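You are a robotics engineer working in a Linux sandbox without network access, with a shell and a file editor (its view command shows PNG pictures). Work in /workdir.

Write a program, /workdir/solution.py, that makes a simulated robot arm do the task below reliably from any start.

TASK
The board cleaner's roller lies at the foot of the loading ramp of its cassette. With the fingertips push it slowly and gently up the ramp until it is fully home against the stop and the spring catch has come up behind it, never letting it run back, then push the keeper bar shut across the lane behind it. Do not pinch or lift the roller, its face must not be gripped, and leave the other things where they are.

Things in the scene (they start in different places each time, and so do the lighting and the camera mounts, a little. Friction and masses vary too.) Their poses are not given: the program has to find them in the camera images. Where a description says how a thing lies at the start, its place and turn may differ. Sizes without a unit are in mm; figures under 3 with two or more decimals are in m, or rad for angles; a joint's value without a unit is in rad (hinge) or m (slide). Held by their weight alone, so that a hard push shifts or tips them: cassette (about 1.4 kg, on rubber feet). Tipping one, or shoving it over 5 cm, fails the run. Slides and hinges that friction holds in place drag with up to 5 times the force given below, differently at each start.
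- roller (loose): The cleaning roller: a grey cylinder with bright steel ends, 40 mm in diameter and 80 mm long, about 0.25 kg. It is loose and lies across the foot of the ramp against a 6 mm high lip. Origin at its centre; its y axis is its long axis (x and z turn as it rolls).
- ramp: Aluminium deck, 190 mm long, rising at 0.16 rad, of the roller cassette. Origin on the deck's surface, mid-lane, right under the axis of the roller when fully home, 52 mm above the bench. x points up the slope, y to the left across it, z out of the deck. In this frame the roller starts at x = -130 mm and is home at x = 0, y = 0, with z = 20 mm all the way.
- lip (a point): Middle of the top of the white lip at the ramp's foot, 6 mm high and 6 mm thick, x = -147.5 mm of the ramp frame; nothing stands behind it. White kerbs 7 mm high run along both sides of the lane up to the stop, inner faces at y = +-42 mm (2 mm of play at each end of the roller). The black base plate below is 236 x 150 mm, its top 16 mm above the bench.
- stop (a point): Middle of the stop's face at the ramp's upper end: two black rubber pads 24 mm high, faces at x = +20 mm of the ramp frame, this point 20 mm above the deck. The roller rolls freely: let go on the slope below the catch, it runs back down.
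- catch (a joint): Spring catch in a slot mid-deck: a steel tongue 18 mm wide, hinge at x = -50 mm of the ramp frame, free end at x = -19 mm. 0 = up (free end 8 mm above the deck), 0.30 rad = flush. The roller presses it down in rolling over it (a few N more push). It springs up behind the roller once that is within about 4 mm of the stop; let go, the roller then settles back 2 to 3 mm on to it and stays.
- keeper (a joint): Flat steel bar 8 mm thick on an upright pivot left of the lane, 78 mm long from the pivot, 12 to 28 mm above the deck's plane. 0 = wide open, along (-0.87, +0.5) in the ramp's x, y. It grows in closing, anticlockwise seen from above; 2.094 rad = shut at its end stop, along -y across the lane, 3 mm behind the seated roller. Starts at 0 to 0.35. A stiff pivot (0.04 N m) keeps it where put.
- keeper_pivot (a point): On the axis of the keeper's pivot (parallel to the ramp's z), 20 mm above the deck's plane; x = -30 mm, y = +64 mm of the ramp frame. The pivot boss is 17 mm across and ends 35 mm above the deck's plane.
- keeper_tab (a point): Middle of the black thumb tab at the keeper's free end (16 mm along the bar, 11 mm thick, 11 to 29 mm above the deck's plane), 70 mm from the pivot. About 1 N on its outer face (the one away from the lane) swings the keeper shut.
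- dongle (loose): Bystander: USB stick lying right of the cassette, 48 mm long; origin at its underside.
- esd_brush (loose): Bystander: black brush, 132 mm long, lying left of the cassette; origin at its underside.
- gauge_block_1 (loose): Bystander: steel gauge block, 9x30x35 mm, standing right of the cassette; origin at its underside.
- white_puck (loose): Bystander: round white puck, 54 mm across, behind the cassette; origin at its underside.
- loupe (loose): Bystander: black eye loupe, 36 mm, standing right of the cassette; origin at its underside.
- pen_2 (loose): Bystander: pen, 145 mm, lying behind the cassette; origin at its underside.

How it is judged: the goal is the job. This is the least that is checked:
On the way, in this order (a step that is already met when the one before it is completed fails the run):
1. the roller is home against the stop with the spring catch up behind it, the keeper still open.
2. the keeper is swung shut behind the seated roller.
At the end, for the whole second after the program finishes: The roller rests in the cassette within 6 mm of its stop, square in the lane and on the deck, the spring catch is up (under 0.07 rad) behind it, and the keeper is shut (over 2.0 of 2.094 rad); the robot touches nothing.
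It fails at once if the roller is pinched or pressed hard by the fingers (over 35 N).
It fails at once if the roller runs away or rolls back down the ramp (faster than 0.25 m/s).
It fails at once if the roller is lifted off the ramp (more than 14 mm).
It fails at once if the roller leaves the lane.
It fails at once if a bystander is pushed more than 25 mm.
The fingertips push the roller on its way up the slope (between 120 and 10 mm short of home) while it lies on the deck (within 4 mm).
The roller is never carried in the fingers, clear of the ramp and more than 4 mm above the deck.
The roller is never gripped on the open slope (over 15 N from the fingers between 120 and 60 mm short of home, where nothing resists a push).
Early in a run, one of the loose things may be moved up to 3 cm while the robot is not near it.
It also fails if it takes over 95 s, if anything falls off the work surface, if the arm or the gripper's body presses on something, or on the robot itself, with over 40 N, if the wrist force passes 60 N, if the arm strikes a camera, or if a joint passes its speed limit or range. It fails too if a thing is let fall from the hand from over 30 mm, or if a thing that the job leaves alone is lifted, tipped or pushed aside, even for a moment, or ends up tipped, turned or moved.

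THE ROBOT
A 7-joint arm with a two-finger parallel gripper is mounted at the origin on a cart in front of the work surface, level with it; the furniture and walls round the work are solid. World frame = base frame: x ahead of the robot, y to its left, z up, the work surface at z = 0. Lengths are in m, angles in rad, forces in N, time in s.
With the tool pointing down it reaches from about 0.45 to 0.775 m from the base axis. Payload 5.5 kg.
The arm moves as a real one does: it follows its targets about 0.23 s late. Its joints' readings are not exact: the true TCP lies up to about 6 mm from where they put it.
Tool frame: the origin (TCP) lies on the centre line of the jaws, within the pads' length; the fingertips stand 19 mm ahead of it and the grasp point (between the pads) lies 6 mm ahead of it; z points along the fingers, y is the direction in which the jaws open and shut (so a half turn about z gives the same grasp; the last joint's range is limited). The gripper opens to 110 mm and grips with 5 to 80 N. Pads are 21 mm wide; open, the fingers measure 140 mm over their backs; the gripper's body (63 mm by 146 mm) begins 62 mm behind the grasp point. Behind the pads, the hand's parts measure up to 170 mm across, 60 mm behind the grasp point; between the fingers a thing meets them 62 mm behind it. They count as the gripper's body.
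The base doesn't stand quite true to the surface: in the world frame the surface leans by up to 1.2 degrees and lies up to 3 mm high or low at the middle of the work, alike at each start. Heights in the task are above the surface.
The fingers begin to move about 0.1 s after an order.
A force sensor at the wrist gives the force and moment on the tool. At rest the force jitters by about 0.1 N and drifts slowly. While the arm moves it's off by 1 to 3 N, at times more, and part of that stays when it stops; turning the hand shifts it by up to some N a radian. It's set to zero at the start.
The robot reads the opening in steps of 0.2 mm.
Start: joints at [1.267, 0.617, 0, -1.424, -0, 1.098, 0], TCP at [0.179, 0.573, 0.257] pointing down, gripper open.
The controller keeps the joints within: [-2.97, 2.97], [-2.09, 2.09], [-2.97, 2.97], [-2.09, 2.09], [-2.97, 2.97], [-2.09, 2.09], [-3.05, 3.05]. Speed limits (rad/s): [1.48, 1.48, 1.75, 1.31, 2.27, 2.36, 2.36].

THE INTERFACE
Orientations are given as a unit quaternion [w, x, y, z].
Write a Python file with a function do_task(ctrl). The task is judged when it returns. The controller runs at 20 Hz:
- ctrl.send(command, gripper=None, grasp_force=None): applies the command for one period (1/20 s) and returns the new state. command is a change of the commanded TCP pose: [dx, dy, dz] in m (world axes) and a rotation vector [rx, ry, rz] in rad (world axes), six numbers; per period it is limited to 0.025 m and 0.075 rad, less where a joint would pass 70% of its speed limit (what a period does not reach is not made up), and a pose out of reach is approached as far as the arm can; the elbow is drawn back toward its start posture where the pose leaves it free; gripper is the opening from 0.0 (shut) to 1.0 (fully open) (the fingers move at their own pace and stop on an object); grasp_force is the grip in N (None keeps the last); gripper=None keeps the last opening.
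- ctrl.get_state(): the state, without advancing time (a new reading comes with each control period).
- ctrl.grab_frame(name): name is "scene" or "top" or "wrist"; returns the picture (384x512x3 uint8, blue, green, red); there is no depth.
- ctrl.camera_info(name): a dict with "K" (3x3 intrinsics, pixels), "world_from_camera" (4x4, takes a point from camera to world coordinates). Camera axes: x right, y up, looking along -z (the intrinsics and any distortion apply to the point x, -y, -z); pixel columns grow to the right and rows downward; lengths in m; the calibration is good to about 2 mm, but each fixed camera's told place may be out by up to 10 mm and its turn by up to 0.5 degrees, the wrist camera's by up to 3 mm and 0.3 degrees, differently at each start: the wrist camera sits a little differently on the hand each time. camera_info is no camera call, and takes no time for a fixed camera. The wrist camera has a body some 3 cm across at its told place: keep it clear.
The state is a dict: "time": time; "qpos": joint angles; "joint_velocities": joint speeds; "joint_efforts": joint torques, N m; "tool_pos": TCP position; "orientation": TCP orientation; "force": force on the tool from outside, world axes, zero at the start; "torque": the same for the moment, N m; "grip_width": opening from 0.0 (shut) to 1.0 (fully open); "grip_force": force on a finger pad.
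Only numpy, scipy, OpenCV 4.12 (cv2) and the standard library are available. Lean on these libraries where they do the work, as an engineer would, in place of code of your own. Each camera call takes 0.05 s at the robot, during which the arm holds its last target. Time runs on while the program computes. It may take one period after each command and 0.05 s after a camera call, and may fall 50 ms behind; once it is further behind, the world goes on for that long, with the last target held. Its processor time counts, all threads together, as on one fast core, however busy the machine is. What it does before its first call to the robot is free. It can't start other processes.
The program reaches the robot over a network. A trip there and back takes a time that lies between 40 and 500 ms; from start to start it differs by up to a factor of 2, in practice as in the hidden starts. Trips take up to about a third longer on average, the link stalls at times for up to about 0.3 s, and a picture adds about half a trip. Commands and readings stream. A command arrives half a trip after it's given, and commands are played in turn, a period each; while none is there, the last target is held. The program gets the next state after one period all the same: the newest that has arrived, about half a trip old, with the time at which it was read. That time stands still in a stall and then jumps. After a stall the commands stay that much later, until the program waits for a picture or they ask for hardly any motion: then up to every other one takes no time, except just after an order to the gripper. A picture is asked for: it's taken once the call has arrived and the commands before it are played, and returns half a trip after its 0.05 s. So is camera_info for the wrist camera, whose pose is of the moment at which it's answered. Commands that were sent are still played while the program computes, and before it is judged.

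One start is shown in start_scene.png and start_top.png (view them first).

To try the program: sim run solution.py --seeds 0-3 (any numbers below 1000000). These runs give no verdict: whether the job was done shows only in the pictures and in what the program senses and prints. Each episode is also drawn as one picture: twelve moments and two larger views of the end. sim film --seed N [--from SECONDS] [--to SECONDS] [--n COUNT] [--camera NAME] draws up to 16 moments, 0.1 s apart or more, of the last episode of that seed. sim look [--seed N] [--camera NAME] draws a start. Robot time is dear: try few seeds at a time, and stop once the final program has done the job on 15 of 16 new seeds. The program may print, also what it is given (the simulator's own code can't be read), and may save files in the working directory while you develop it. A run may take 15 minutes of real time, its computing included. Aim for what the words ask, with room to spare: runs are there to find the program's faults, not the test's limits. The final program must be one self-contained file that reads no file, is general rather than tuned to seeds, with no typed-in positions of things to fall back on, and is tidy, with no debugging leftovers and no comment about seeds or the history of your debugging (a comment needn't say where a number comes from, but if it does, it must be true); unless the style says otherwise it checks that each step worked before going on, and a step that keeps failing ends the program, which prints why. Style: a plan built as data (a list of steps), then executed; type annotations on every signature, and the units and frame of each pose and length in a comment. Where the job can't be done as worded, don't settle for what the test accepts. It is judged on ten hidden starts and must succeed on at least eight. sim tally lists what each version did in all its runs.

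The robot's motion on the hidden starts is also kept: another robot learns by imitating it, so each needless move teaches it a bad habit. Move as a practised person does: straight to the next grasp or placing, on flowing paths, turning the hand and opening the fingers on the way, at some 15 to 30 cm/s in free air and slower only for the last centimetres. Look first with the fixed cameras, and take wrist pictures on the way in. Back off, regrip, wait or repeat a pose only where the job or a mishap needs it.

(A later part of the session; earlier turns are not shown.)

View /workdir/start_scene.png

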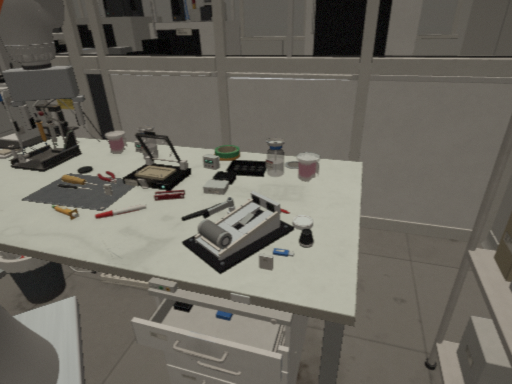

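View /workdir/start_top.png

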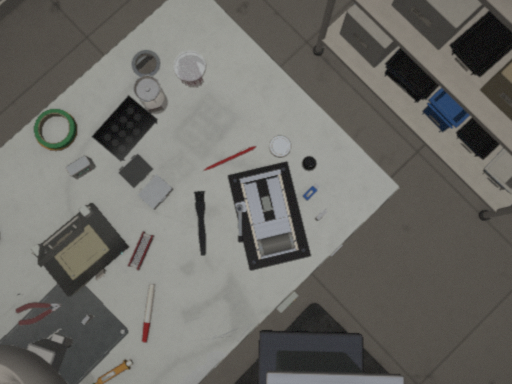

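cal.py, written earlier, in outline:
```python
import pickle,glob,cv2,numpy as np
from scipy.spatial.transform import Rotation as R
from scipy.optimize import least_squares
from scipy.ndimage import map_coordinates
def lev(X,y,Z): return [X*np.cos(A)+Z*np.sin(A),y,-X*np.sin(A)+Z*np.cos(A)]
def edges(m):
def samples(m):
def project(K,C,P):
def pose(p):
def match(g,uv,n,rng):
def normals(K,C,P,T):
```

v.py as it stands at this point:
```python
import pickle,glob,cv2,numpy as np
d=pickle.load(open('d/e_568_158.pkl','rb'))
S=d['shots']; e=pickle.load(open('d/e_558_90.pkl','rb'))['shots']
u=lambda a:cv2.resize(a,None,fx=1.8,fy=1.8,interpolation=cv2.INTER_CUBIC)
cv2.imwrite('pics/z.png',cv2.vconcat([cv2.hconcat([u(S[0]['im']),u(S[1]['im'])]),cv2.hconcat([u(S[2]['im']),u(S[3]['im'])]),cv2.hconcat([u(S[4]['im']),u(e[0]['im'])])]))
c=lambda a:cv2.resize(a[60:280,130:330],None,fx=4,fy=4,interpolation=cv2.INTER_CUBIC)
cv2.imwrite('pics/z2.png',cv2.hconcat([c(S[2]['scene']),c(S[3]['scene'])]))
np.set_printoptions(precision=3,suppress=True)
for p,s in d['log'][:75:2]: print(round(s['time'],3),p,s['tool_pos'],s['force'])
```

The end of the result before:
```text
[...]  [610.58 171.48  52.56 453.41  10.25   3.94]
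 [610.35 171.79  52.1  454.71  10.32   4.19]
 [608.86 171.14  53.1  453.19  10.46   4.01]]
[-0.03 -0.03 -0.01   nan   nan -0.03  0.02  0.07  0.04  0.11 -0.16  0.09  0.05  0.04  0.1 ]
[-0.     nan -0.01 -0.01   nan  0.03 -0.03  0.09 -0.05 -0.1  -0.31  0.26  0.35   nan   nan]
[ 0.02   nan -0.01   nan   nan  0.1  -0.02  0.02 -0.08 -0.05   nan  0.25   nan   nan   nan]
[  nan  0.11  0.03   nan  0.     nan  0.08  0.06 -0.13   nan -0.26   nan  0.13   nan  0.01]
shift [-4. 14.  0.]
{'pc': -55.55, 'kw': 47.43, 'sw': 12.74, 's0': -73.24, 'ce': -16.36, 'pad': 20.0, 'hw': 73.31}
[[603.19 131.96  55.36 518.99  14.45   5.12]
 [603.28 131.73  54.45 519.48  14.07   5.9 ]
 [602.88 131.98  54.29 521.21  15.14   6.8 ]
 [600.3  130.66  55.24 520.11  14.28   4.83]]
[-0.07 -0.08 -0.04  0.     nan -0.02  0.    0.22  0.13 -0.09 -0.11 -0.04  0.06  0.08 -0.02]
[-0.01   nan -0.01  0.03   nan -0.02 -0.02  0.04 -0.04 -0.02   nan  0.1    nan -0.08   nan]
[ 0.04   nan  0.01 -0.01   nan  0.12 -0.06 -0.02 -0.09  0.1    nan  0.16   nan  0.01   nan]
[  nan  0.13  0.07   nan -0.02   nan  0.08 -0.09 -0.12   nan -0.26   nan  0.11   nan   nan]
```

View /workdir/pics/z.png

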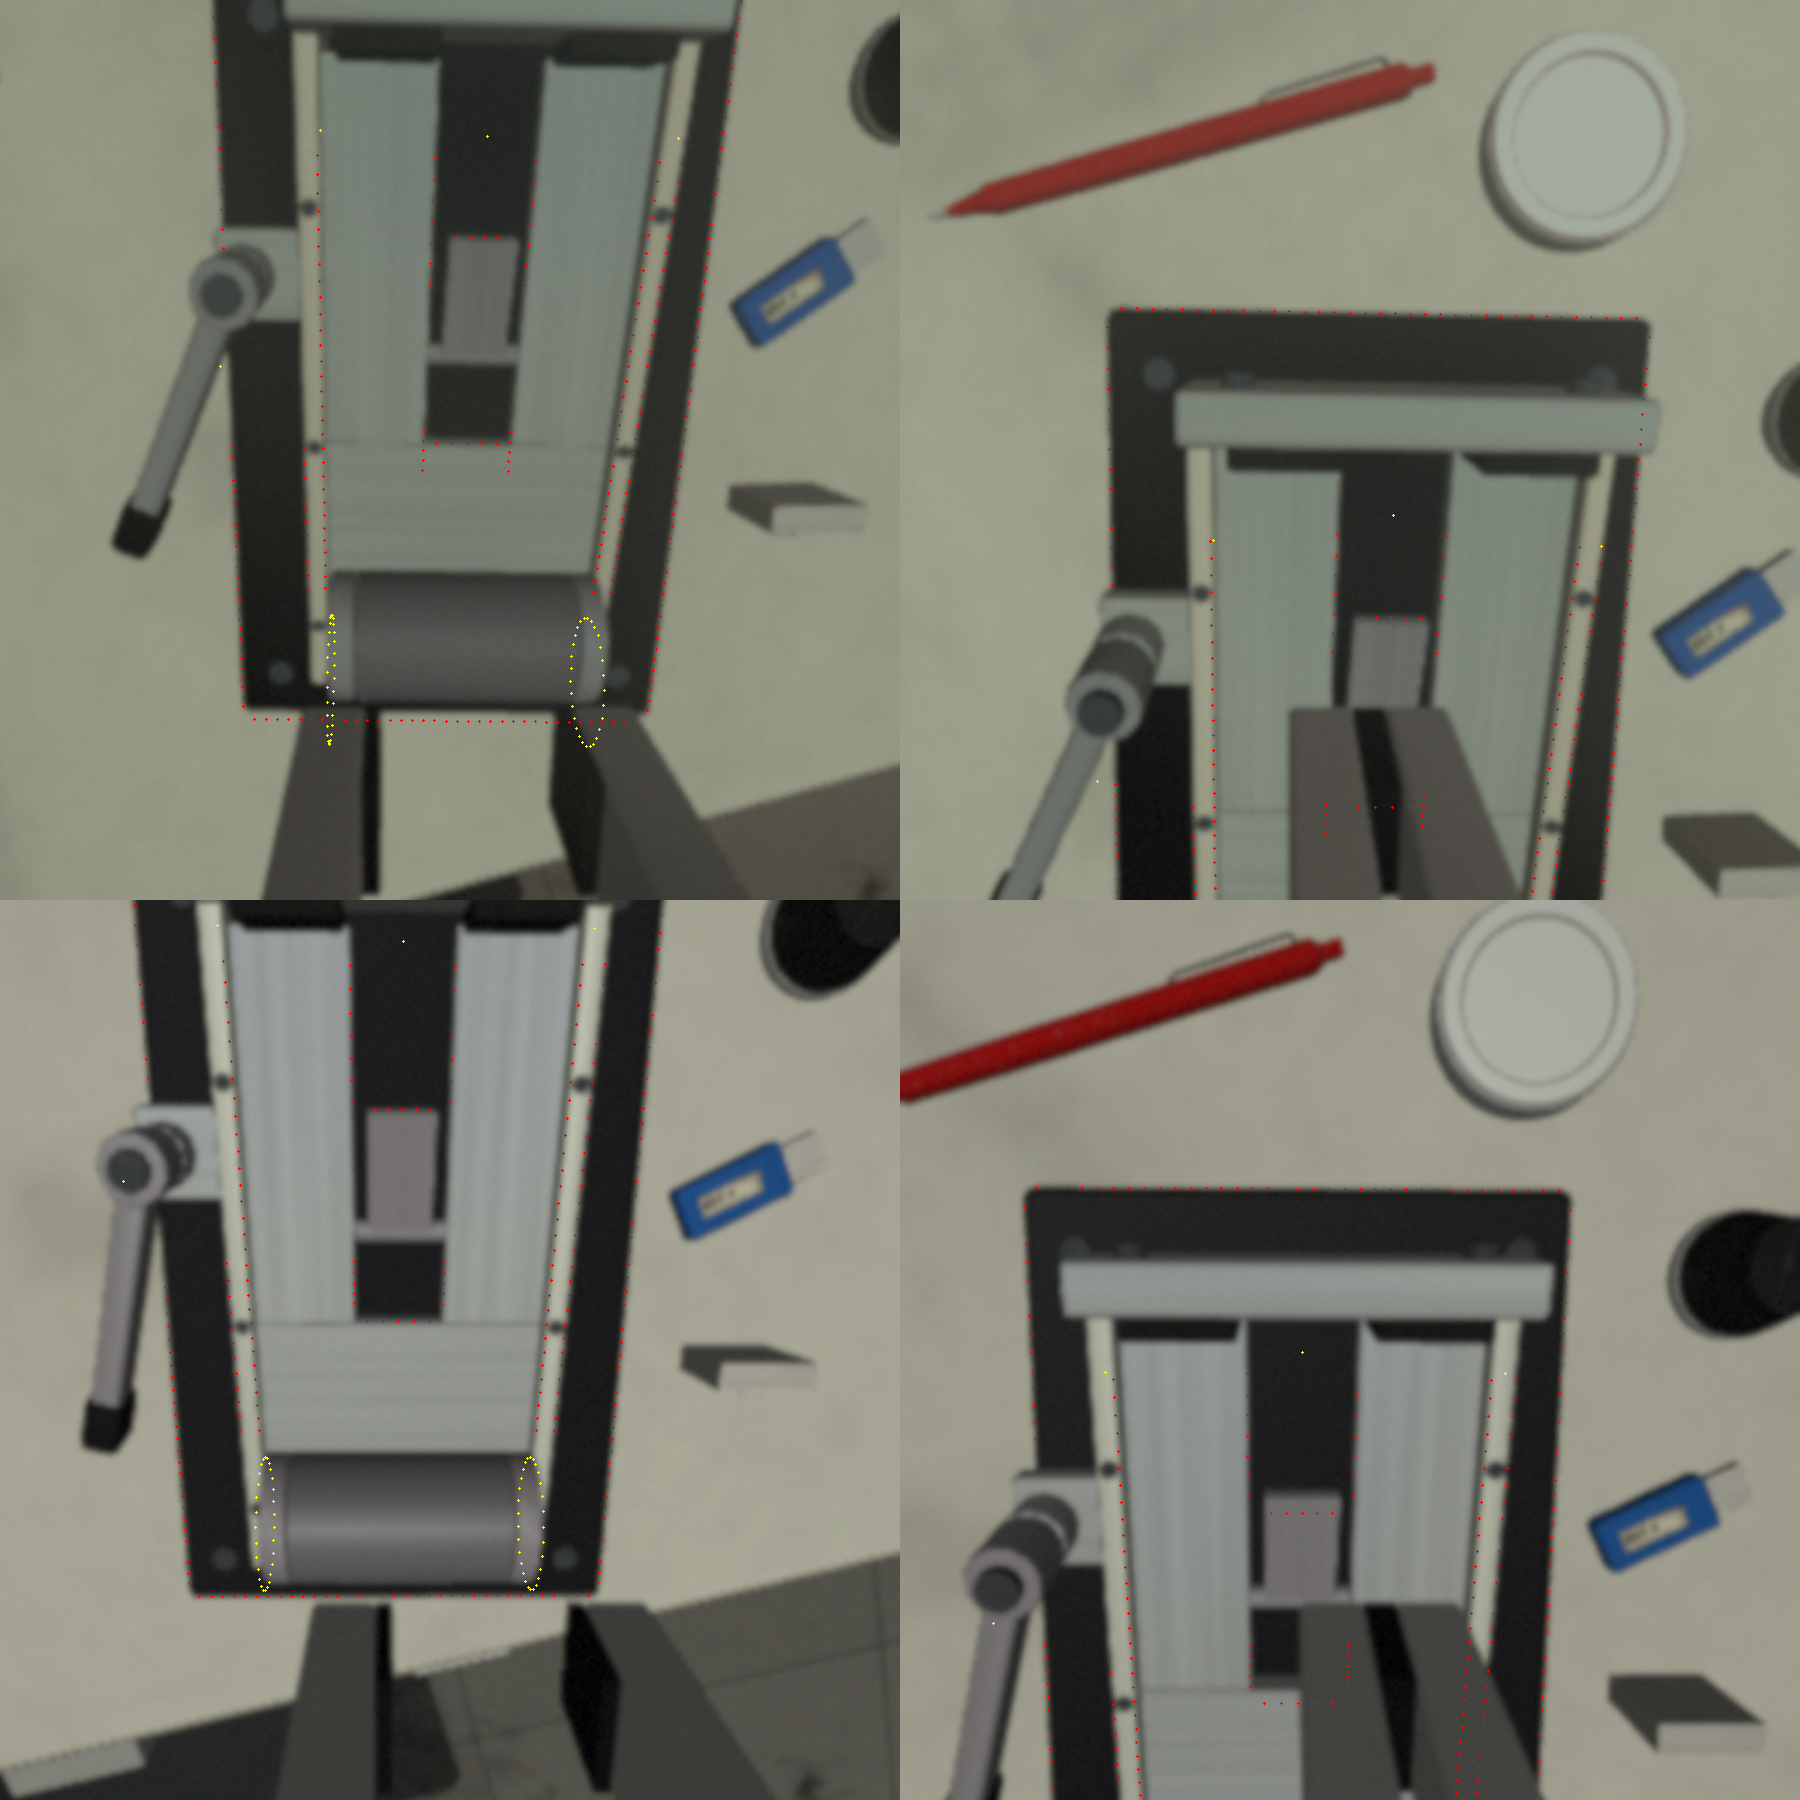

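```bash
cd /workdir; cat > cal2.py <<'E'
from cal import *
names=dict(pc=-58,kw=47.4,sw=12.8,s0=-75,ce=-19,hw=74,hl=118,pz=-36,ki=42,fo=15,fx=10.5,ft=19,f=0,pd=3,k1=0)
prior=dict(ce=.05,f=.1,ft=10,fx=3,k1=.1,pz=.2)
def tang(cam,x,sgn):
    d=np.array([cam[0]-x,cam[2]-20]); a=np.arctan2(d[1],d[0])-sgn*np.arccos(20/np.linalg.norm(d)); return x+20*np.cos(a),20+20*np.sin(a)
def edges(m,cam):
    E=[]
    x0,x1=m['pc']-m['hl'],m['pc']+m['hl']; h=m['hw'];z=m['pz']
    E+=[(lev(x0+5,h,z),lev(-65,h,z),-1,20),(lev(-5,h,z),lev(x1-5,h,z),-1,12),(lev(x0+5,-h,z),lev(10,-h,z),1,30)]
    E+=[(lev(x0,-70,z),lev(x0,70,z),-1,20),(lev(x1,-70,z),lev(x1,70,z),1,20)]
    k=m['kw']; E+=[([-105,k,7],[-55,k,7],1,12),([-105,-k,7],[15,-k,7],-1,20)]
    k=m['ki'];E+=[([-105,k,7],[15,k,7],-1,20),([-105,-k,7],[15,-k,7],1,20)]
    s=m['sw']; E+=[([-70,s,0],[-58,s,0],-1,5),([-15,s,0],[15,s,0],-1,8),([-70,-s,0],[-58,-s,0],1,5),([-15,-s,0],[15,-s,0],1,8)]
    E+=[([m['s0'],-9,0],[m['s0'],9,0],-1,8),([m['ce'],-7,8],[m['ce'],7,8],-1,8)]
    zz=24 if cam[0]>20 else 0
    E+=[([20,18,zz],[20,34,zz],-1,6),([20,-34,zz],[20,-18,zz],-1,6)]
    x,z=tang(cam,-130,1); E+=[([x,-30,z],[x,30,z],1,12)]
    x,z=tang(cam,-130,-1); E+=[([x,-30,z],[x,30,z],-1*-1,12)]
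    return E
def fedges(m,w):
    h=w*55; o=h+m['fo']; x=-m['fx']; t=m['ft']
    return [([x,o,t-2],[x,o,-5],1,8),([x,-o,t-2],[x,-o,-5],-1,8),([x,h+1,t],[x,o-1,t],1,6),([x,-h-1,t],[x,-o+1,t],-1,6),
      ([x,h,t-2],[x,h,-3],-1,8),([-x,-h,t-2],[-x,-h,-3],1,8),([x,h+m['pd'],t-2],[x,h+m['pd'],-3],1,8),([x,-h-m['pd'],t-2],[x,-h-m['pd'],-3],-1,8)]
def samp(E):
    P=[];T=[];I=[]
    for i,(a,b,s,n) in enumerate(E):
        a,b=np.array(a,float),np.array(b,float)
        P.append(a+np.linspace(0,1,n)[:,None]*(b-a)); T.append(np.tile(s*(b-a)/np.linalg.norm(b-a),(n,1))); I+=[i]*n
    return np.vstack(P)/1e3,np.vstack(T),np.array(I)
def tool(s):
    T=np.eye(4);T[:3,:3]=R.from_quat(s['orientation'],scalar_first=True).as_matrix();T[:3,3]=s['tool_pos'];return T
def match(g,uv,n,rng,vmax):
    t=np.arange(-rng,rng+.01,.25); q=uv[:,None]+t[None,:,None]*n[:,None]
    f=lambda q:map_coordinates(g,[q[...,1],q[...,0]],order=1,mode='nearest')
    d=f(q-.7*n[:,None])-f(q+.7*n[:,None]); j=d.argmax(1); v=d.max(1)
    w=np.clip(d-.6*v[:,None],0,None)*(abs(t[None]-t[j][:,None])<1.6); off=(w*t).sum(1)/(w.sum(1)+1e-9)
    return uv+off[:,None]*n,(v>5)&(j>0)&(j<len(t)-1)&(uv[:,0]>4)&(uv[:,0]<508)&(uv[:,1]>4)&(uv[:,1]<vmax)
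D=[pickle.load(open(f,'rb')) for f in ['d/e_568_158.pkl','d/e_558_90.pkl']]
V=[(k,s) for k,d in enumerate(D) for s in d['shots']]
G=[cv2.GaussianBlur(cv2.cvtColor(s['im'],6).astype(float),(0,0),.6) for _,s in V]
K0=V[0][1]['info']['K']; ks=list(names)
x=np.r_[[.6225,.1775,.054,.4535,.010,.004],[.606,.133,.055,.519,.014,.005],np.zeros(12),[names[k] for k in ks]]
def geo(x,k,s):
    m=dict(zip(ks,x[24:])); K=K0.copy(); K[0,0]*=1+m['f']/100;K[1,1]=K[0,0]
    H=np.linalg.inv(tool(s['s']))@s['info']['world_from_camera']; e=x[12+6*k:18+6*k]
    H[:3,3]+=e[:3]; H[:3,:3]=R.from_rotvec(e[3:]).as_matrix()@H[:3,:3]
    C=np.linalg.inv(pose(x[6*k:6*k+6]))@tool(s['s'])@H
    P,T,I=samp(edges(m,C[:3,3]*1e3)); uv,n=normals(K,C,P,T)
    P2,T2,I2=samp(fedges(m,s['s']['grip_width'])); uv2,n2=normals(K,H,P2,T2)
    uv=np.r_[uv,uv2]; dd=(uv-K[:2,2]); uv=uv+dd*((dd/K[0,0])**2).sum(1)[:,None]*m['k1']/100
    return uv,np.r_[n,n2],np.r_[I,I2+I.max()+1],np.r_[[232]*len(I),[320]*len(I2)],K,C
for it,rng in enumerate((7,5,4,3,2,2,2)):
    M=[]
    for (k,s),g in zip(V,G):
        uv,n,I,vm,_,_=geo(x,k,s); q,ok=match(g,uv,n,rng,vm)
        if s['s']['grip_width']>.9: ok&=(I>8)|(I==3)|(I==4)|(I==7)
        if s['s']['grip_width']<.1: ok&=I<21
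        M.append((q,ok,n))
    def res(x):
        r=[((geo(x,k,s)[0]-q)*n).sum(1)*ok for (k,s),(q,ok,n) in zip(V,M)]
        return np.r_[np.concatenate(r),x[12:24]*np.tile([100,100,100,100,100,100],2),(x[24:]-list(names.values()))*[prior.get(k,.01) if it>1 else 3 for k in ks]]
    x=least_squares(res,x,loss='soft_l1' if it<2 else 'cauchy',f_scale=.4,x_scale=np.r_[[1e-3]*24,[1]*len(ks)],max_nfev=12).x
print({k:round(float(v),2) for k,v in zip(ks,x[24:])}); print(x[:24].reshape(4,6)*1e3)
r=res(x)[:len(V)*len(I)].reshape(len(V),-1)
np.set_printoptions(linewidth=250,precision=1)
for rr,(q,ok,n) in zip(r,M): print(np.array([np.median(rr[ok&(I==j)]) if (ok&(I==j)).any() else np.nan for j in range(I.max()+1)]))
ims=[]
for i in (0,3,5,6):
    k,s=V[i]; im=cv2.resize(s['im'],None,fx=3,fy=3,interpolation=cv2.INTER_CUBIC); uv,n,I,_,K,C=geo(x,k,s)
    for u in uv: cv2.circle(im,tuple(((u+.5)*3).astype(int).tolist()),1,(0,0,255),-1)
    ex=np.array([[-30,64,35],[20,-40,24],[20,40,24],[20,0,0]]+[[-130+20*np.cos(a),y,20+20*np.sin(a)] for a in np.linspace(0,6.28,30) for y in(-40,40)])/1e3
    for u in project(K,C,ex): cv2.circle(im,tuple(((u+.5)*3).astype(int).tolist()),1,(0,255,255),-1)
    ims.append(im[:900,400:1300])
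cv2.imwrite('pics/z.png',cv2.vconcat([cv2.hconcat(ims[:2]),cv2.hconcat(ims[2:])]))
E
python3 cal2.py
```

View /workdir/pics/z.png

```text
{'pc': -59.59, 'kw': 47.79, 'sw': 12.89, 's0': -75.36, 'ce': -17.91, 'hw': 74.42, 'hl': 117.42, 'pz': -38.28, 'ki': 42.43, 'fo': 14.55, 'fx': 10.25, 'ft': 17.17, 'f': 0.58, 'pd': 2.67, 'k1': -0.05}
[[623.   175.41  55.28 455.64  14.34   0.76]
 [604.69 133.08  55.01 522.36  16.25   1.58]
 [ -0.47  -2.15  -3.05  -1.12  -6.36  -2.45]
 [  0.99   0.13  -2.35  -0.04  -6.58  -3.15]]
[-0.1  0.  -0.1  nan  nan  0.1  0.1  0.1 -0.  -0.1 -0.1 -0.1  0.1 -0.2 -0.1 -1.  -0.9 -0.3  nan  0.1 -0.3  nan  nan  0.3  0.   0.1  0.3]
[-0.1  nan  0.3  0.1  nan  0.4 -0.1 -0.2  0.  -0.2  nan  0.4  0.6 -0.3  0.3  nan  nan -0.3  0.2  0.1 -0.2  0.   0.3  0.3  0.  -0.1  0.3]
[ 0.2  nan -0.1  nan  nan  0.   0.4  0.3 -0.5  0.4  nan  0.   nan  0.4  nan  nan  nan -0.1  0.2  0.3 -0.2 -0.7 -0.8  0.3  0.   0.   0.5]
[ nan  0.2  0.1  nan  0.3  nan  0.1  0.1 -0.2  nan -0.1  nan  0.1  nan -1.2 -1.2 -1.2  nan  nan  0.4 -0.1  nan  nan  nan  nan  nan  nan]
[ nan  nan  nan  nan -1.   nan  nan  0.   nan  0.  -0.   0.2  0.3  0.  -0.1  0.2  0.2  nan  nan -0.3  0.3 -0.1  0.7  1.5  0.1 -0.1  0.9]
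[-0.2 -0.1 -0.2 -0.1  nan -0.1 -0.   0.1  0.  -0.1 -0.1 -0.1 -0.  -0.1 -0.1 -1.3 -1.1 -0.5 -0.  -0.   0.2 -0.5  0.1 -0.2 -0.  -0.1 -0.2]
[-0.3  nan  0.2  0.   nan  0.1 -0.3 -0.3  0.1 -0.3  nan  0.3  nan -0.2  nan  nan  nan -0.3 -0.1 -0.   0.2  0.   0.2 -0.2 -0.1 -0.1 -0.2]
[ 0.3  nan -0.1 -0.   nan -0.4  0.1  0.3 -0.5  0.4  nan -0.2  nan  0.1  nan  nan  nan  0.   0.4  0.1  0.   0.   0.2 -0.2  0.   0.  -0.2]
[ nan  0.1  0.1  nan  0.1  nan -0.1  0.  -0.1  nan -0.2  nan  0.   nan -0.4 -1.2 -1.1  nan  nan  nan -0.3  nan  nan  nan  nan  nan  nan]
[ nan  nan  nan  nan -1.3  nan  nan  0.9  nan -0.1 -0.   0.   0.1  0.6  0.4  0.4  0.3  nan  nan -0.4  0.2 -0.1  0.7  1.2 -0.1 -0.   0.2]
```

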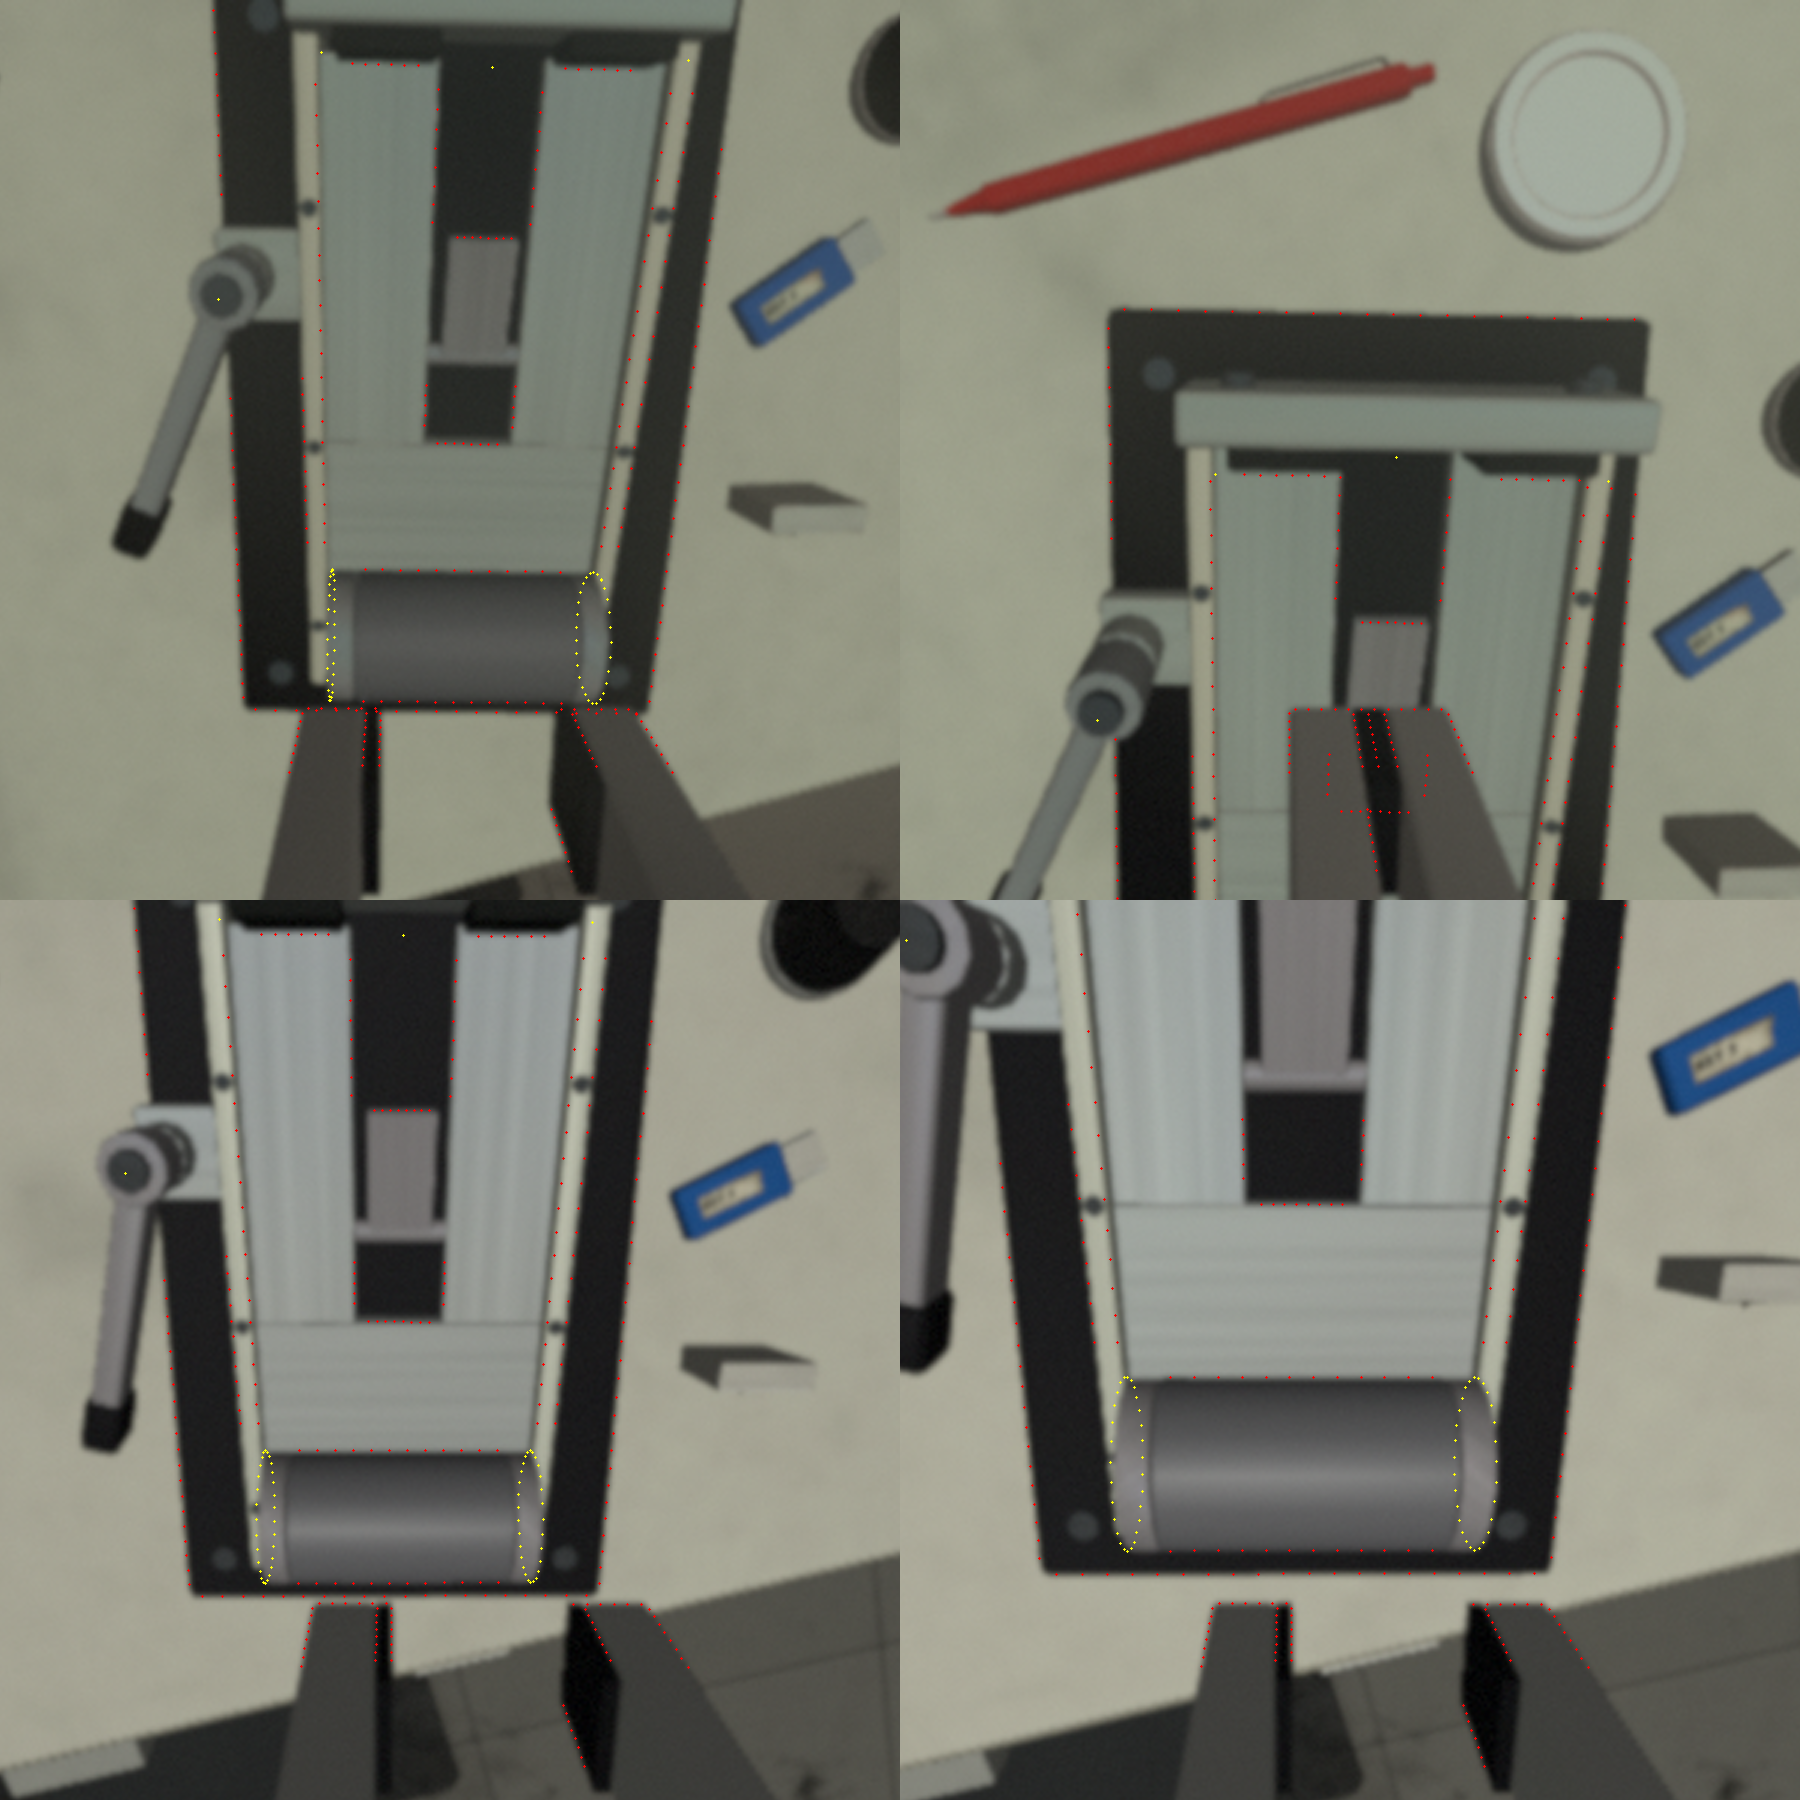

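```bash
cd /workdir; python3 - <<'E'
s=open('cal2.py').read()
s=s.replace("zz=24 if cam[0]>20 else 0","zz=32 if cam[0]>20 else 8")
s=s.replace("G=[cv2.GaussianBlur(cv2.cvtColor(s['im'],6).astype(float),(0,0),.6) for _,s in V]","import sys;GA=float(sys.argv[1]);G=[cv2.GaussianBlur(128*(cv2.cvtColor(s['im'],6).astype(float)/128)**GA,(0,0),.6) for _,s in V]")
s=s.replace("m=dict(zip(ks,x[24:])); K=K0.copy()","m=dict(zip(ks,x[24:])); m.update(ft=19,fx=10.5,hw=75,hl=118,k1=0); m.update(eval(sys.argv[2])); K=K0.copy()")
s=s.replace("(v>5)","(v>3)")
open('cal2.py','w').write(s)
E
(python3 cal2.py 1 "{}" >o1 & python3 cal2.py 2.2 "{}" >o2 & python3 cal2.py 2.2 "dict(f=0)" >o3 & python3 cal2.py 1.6 "dict(f=0)" > o4; wait); cat o1 o2 o3 o4
```

```text
{'pc': -59.57, 'kw': 47.81, 'sw': 12.89, 's0': -75.26, 'ce': -17.66, 'hw': 74.0, 'hl': 118.0, 'pz': -39.61, 'ki': 42.43, 'fo': 14.51, 'fx': 10.5, 'ft': 19.0, 'f': -0.48, 'pd': 2.66, 'k1': 0.0}
[[623.47 175.7   53.9  455.35  12.5   -0.69]
 [605.14 133.39  53.9  522.27  16.65  -0.88]
 [  0.32  -2.24   0.07  -1.84 -10.13  -2.06]
 [  1.73   0.12   0.71  -0.22 -10.25  -3.17]]
[-0.1  0.  -0.1  nan  nan -0.   0.   0.2  0.  -0.1 -0.1 -0.1  0.1 -0.3 -0.1 -0.2 -0.  -0.1  nan  0.1 -0.4  nan  nan  0.2 -0.1  0.1  0.2]
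[-0.2  nan  0.3  0.1  nan  0.4 -0.  -0.2  0.  -0.1  nan  0.4  nan -0.1  1.2  nan  nan -0.4  0.1  0.1 -0.3 -0.   0.2  0.3 -0.1 -0.   0.2]
[ 0.2  nan -0.   nan  nan  0.   0.5  0.3 -0.6  0.4  nan  0.   nan  0.4  nan  nan  nan -0.   0.3  0.3 -0.3 -0.7 -0.8  0.2 -0.1  0.1  0.3]
[ nan  0.2 -0.   nan  0.4  nan  0.2  0.1 -0.3  nan -0.1  nan  0.1  nan -1.2  nan  nan  nan  nan  0.5 -0.2  nan  nan  nan  nan  nan  nan]
[ nan  nan  nan  nan -0.5  nan  nan -0.1  nan  0.  -0.1  0.2  0.3 -0.1  0.   0.1  0.   nan  nan -0.3  0.1 -0.1  0.7  1.5 -0.3 -0.1  0.7]
[-0.1 -0.1 -0.2 -0.   nan -0.1 -0.1  0.2  0.1 -0.1 -0.1 -0.1  0.  -0.3 -0.1 -0.3 -0.1 -0.3  0.1  0.1  0.2 -0.6  0.1 -0.2 -0.3 -0.1 -0.2]
[-0.2  nan  0.2  0.1  nan  0.2 -0.3 -0.3  0.1 -0.3  nan  0.3  nan  0.   nan  nan  nan -0.4 -0.1  0.1  0.2 -0.   0.1 -0.2 -0.4 -0.1 -0.3]
[ 0.3  nan -0.1 -0.4  nan -0.4  0.1  0.2 -0.5  0.4  nan -0.2  nan  0.1  nan  nan  nan  0.2  0.6  0.2  0.1 -0.   0.2 -0.3 -0.3  0.1 -0.3]
[ nan  0.  -0.   nan  0.1  nan -0.  -0.1 -0.1  nan -0.2  nan  0.   nan -0.4  nan  nan  nan  nan  nan -0.3  nan  nan  nan  nan  nan  nan]
[ nan  nan  nan  nan -1.1  nan  nan  0.8  nan -0.2 -0.   0.1  0.1  0.4  0.4  0.3  0.3  nan  nan -0.4  0.  -0.1  0.7  1.2 -0.6 -0.   0.1]
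{'pc': -59.7, 'kw': 47.57, 'sw': 13.26, 's0': -75.69, 'ce': -18.12, 'hw': 74.0, 'hl': 118.0, 'pz': -37.92, 'ki': 42.65, 'fo': 14.81, 'fx': 10.5, 'ft': 19.0, 'f': 0.01, 'pd': 3.04, 'k1': 0.0}
[[623.81 175.8   54.63 455.9   18.32  -1.22]
 [605.47 133.61  54.63 522.4   18.24  -2.46]
 [ -0.08  -2.11  -1.81  -1.48 -11.31  -2.88]
 [  1.56   0.25  -1.33   0.1  -12.88  -3.59]]
[ 0.  -0.  -0.1  nan  nan  0.1  0.1  0.1 -0.  -0.   0.  -0.1 -0.1 -0.2 -0.4  0.1  0.1  0.1  nan  0.1 -0.2  nan  nan  0.8  0.3 -0.1  0.1]
[-0.2  nan  0.2  0.1  nan  0.3 -0.2 -0.2  0.2 -0.1  nan  0.3  0.3 -0.1  0.3  nan  nan -0.3  0.2  0.1 -0.2 -0.1  0.2  0.8  0.2 -0.3  0.2]
[ 0.2  nan -0.   nan  nan -0.2  0.2  0.4 -0.3  0.3  nan -0.1  nan  0.1  nan  nan  nan  0.   0.3  0.2 -0.1 -0.9 -1.   0.8  0.2 -0.1  0.4]
[ nan -0.  -0.1  nan  0.3  nan  0.1  0.  -0.2  nan -0.   nan  0.   nan -1.   nan  nan  nan  nan  0.3 -0.4  nan  nan  nan  nan  nan  nan]
[ nan  nan  nan  nan -0.8  nan  nan -0.2  nan -0.1 -0.2  0.3  0.3 -0.1  0.1  0.5  0.5  nan  nan -0.1  0.5 -0.2  0.6  nan -0.3  0.2  1. ]
[-0.   0.  -0.   nan  nan  0.   0.2  0.1 -0.   0.   0.   0.   0.1 -0.1 -0.2  0.   0.2  0.   0.4  0.1  0.  -0.9  0.1  0.4  0.1 -0.  -0.1]
[-0.2  nan  0.2  0.1  nan  0.1 -0.3 -0.2  0.2 -0.2  nan  0.3  nan  0.   nan  nan  nan -0.2 -0.   0.1 -0.  -0.   0.2  0.4  0.2 -0.  -0.2]
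[ 0.3  nan -0.1 -0.1  nan -0.6  0.   0.4 -0.4  0.5  nan -0.2  nan  0.   nan  nan  nan  0.2  0.3  0.1  0.  -0.1  0.2  0.4  0.2  0.2 -0.2]
[ nan -0.  -0.   nan  0.2  nan  0.2 -0.1 -0.1  nan -0.2  nan  0.1  nan  0.   nan  nan  nan  nan -1.4 -0.5  nan  nan  nan  nan  nan  nan]
[ nan  nan  nan  nan -1.1  nan  nan  0.5  nan -0.2 -0.2  0.2  0.3  0.5  0.8  1.   1.   nan  nan -0.2  0.5 -0.2  0.6  1.1 -0.2  0.4  0.7]
{'pc': -59.7, 'kw': 47.57, 'sw': 13.26, 's0': -75.69, 'ce': -18.12, 'hw': 74.0, 'hl': 118.0, 'pz': -37.91, 'ki': 42.65, 'fo': 14.81, 'fx': 10.5, 'ft': 19.0, 'f': 0.0, 'pd': 3.04, 'k1': 0.0}
[[623.81 175.8   54.64 455.9   18.33  -1.21]
 [605.47 133.61  54.63 522.4   18.25  -2.45]
 [ -0.08  -2.11  -1.8   -1.49 -11.31  -2.87]
 [  1.56   0.25  -1.31   0.09 -12.87  -3.59]]
[ 0.  -0.  -0.1  nan  nan  0.1  0.1  0.1 -0.  -0.   0.  -0.1 -0.1 -0.2 -0.4  0.1  0.1  0.1  nan  0.1 -0.2  nan  nan  0.8  0.3 -0.1  0.1]
[-0.2  nan  0.2  0.1  nan  0.3 -0.2 -0.2  0.2 -0.1  nan  0.3  0.3 -0.1  0.3  nan  nan -0.3  0.2  0.1 -0.2 -0.1  0.2  0.8  0.2 -0.3  0.2]
[ 0.2  nan -0.   nan  nan -0.2  0.2  0.4 -0.3  0.3  nan -0.1  nan  0.1  nan  nan  nan  0.   0.3  0.2 -0.1 -0.9 -1.   0.8  0.2 -0.1  0.4]
[ nan -0.  -0.1  nan  0.3  nan  0.1  0.  -0.2  nan -0.   nan  0.   nan -1.   nan  nan  nan  nan  0.3 -0.4  nan  nan  nan  nan  nan  nan]
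[ nan  nan  nan  nan -0.8  nan  nan -0.2  nan -0.1 -0.2  0.3  0.3 -0.1  0.1  0.5  0.5  nan  nan -0.1  0.5 -0.2  0.6  nan -0.3  0.2  1. ]
[-0.   0.  -0.   nan  nan  0.   0.2  0.1 -0.   0.   0.   0.   0.1 -0.1 -0.2  0.   0.2  0.   0.4  0.1  0.  -0.9  0.1  0.4  0.1 -0.  -0.1]
[-0.2  nan  0.2  0.1  nan  0.1 -0.3 -0.2  0.2 -0.2  nan  0.3  nan  0.   nan  nan  nan -0.2 -0.   0.1 -0.  -0.   0.2  0.4  0.2 -0.  -0.2]
[ 0.3  nan -0.1 -0.1  nan -0.6  0.   0.4 -0.4  0.5  nan -0.2  nan  0.   nan  nan  nan  0.2  0.3  0.1  0.  -0.1  0.2  0.4  0.2  0.2 -0.2]
[ nan -0.  -0.   nan  0.2  nan  0.2 -0.1 -0.1  nan -0.2  nan  0.1  nan  0.   nan  nan  nan  nan -1.4 -0.5  nan  nan  nan  nan  nan  nan]
[ nan  nan  nan  nan -1.1  nan  nan  0.5  nan -0.2 -0.2  0.2  0.3  0.5  0.8  1.   1.   nan  nan -0.2  0.5 -0.2  0.6  1.1 -0.2  0.4  0.7]
{'pc': -59.63, 'kw': 47.67, 'sw': 13.09, 's0': -75.48, 'ce': -17.89, 'hw': 74.0, 'hl': 118.0, 'pz': -38.74, 'ki': 42.55, 'fo': 14.69, 'fx': 10.5, 'ft': 19.0, 'f': 0.0, 'pd': 2.89, 'k1': 0.0}
[[623.63 175.73  54.28 455.57  15.45  -0.95]
 [605.27 133.5   54.23 522.37  17.36  -1.95]
 [ -0.08  -2.13  -1.32  -1.45 -10.42  -2.57]
 [  1.51   0.24  -0.72   0.13 -11.48  -3.5 ]]
[-0.  -0.  -0.1  nan  nan  0.1  0.1  0.1 -0.  -0.  -0.  -0.1  0.  -0.2 -0.2 -0.1  0.  -0.   nan  0.1 -0.3  nan  nan  0.6  0.1 -0.   0.1]
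[-0.2  nan  0.3  0.1  nan  0.3 -0.1 -0.1  0.1 -0.2  nan  0.4  0.5 -0.1  0.7  nan  nan -0.3  0.2  0.1 -0.2 -0.1  0.2  0.6  0.1 -0.2  0.1]
[ 0.2  nan -0.   nan  nan -0.1  0.3  0.4 -0.4  0.4  nan -0.1  nan  0.2  nan  nan  nan  0.1  0.4  0.2 -0.2 -0.9 -0.9  0.5  0.1 -0.1  0.4]
[ nan  0.1 -0.   nan  0.3  nan  0.1  0.1 -0.2  nan -0.1  nan  0.1  nan -1.1  nan  nan  nan  nan  0.3 -0.3  nan  nan  nan  nan  nan  nan]
[ nan  nan  nan  nan -0.7  nan  nan -0.2  nan -0.1 -0.2  0.2  0.3 -0.1  0.   0.3  0.3  nan  nan -0.2  0.3 -0.2  0.6  nan -0.4  0.1  0.9]
[-0.1 -0.  -0.1 -0.1  nan -0.   0.1  0.1  0.  -0.  -0.  -0.   0.  -0.2 -0.1 -0.1  0.1 -0.2  0.2  0.1  0.1 -0.7  0.1  0.2 -0.  -0.  -0.2]
[-0.2  nan  0.2  0.1  nan  0.1 -0.3 -0.2  0.1 -0.2  nan  0.3  nan  0.   nan  nan  nan -0.2 -0.1  0.1  0.  -0.   0.2  0.1  0.  -0.  -0.2]
[ 0.3  nan -0.1 -0.2  nan -0.5  0.1  0.4 -0.4  0.5  nan -0.2  nan  0.   nan  nan  nan  0.2  0.5  0.1 -0.  -0.   0.2  0.1  0.1  0.2 -0.3]
[ nan -0.  -0.   nan  0.2  nan  0.1 -0.1 -0.1  nan -0.2  nan  0.   nan -0.1  nan  nan  nan  nan  nan -0.5  nan  nan  nan  nan  nan  nan]
[ nan  nan  nan  nan -1.1  nan  nan  0.6  nan -0.2 -0.1  0.1  0.2  0.5  0.7  0.7  0.6  nan  nan -0.2  0.3 -0.2  0.6  1.1 -0.3  0.2  0.4]
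```

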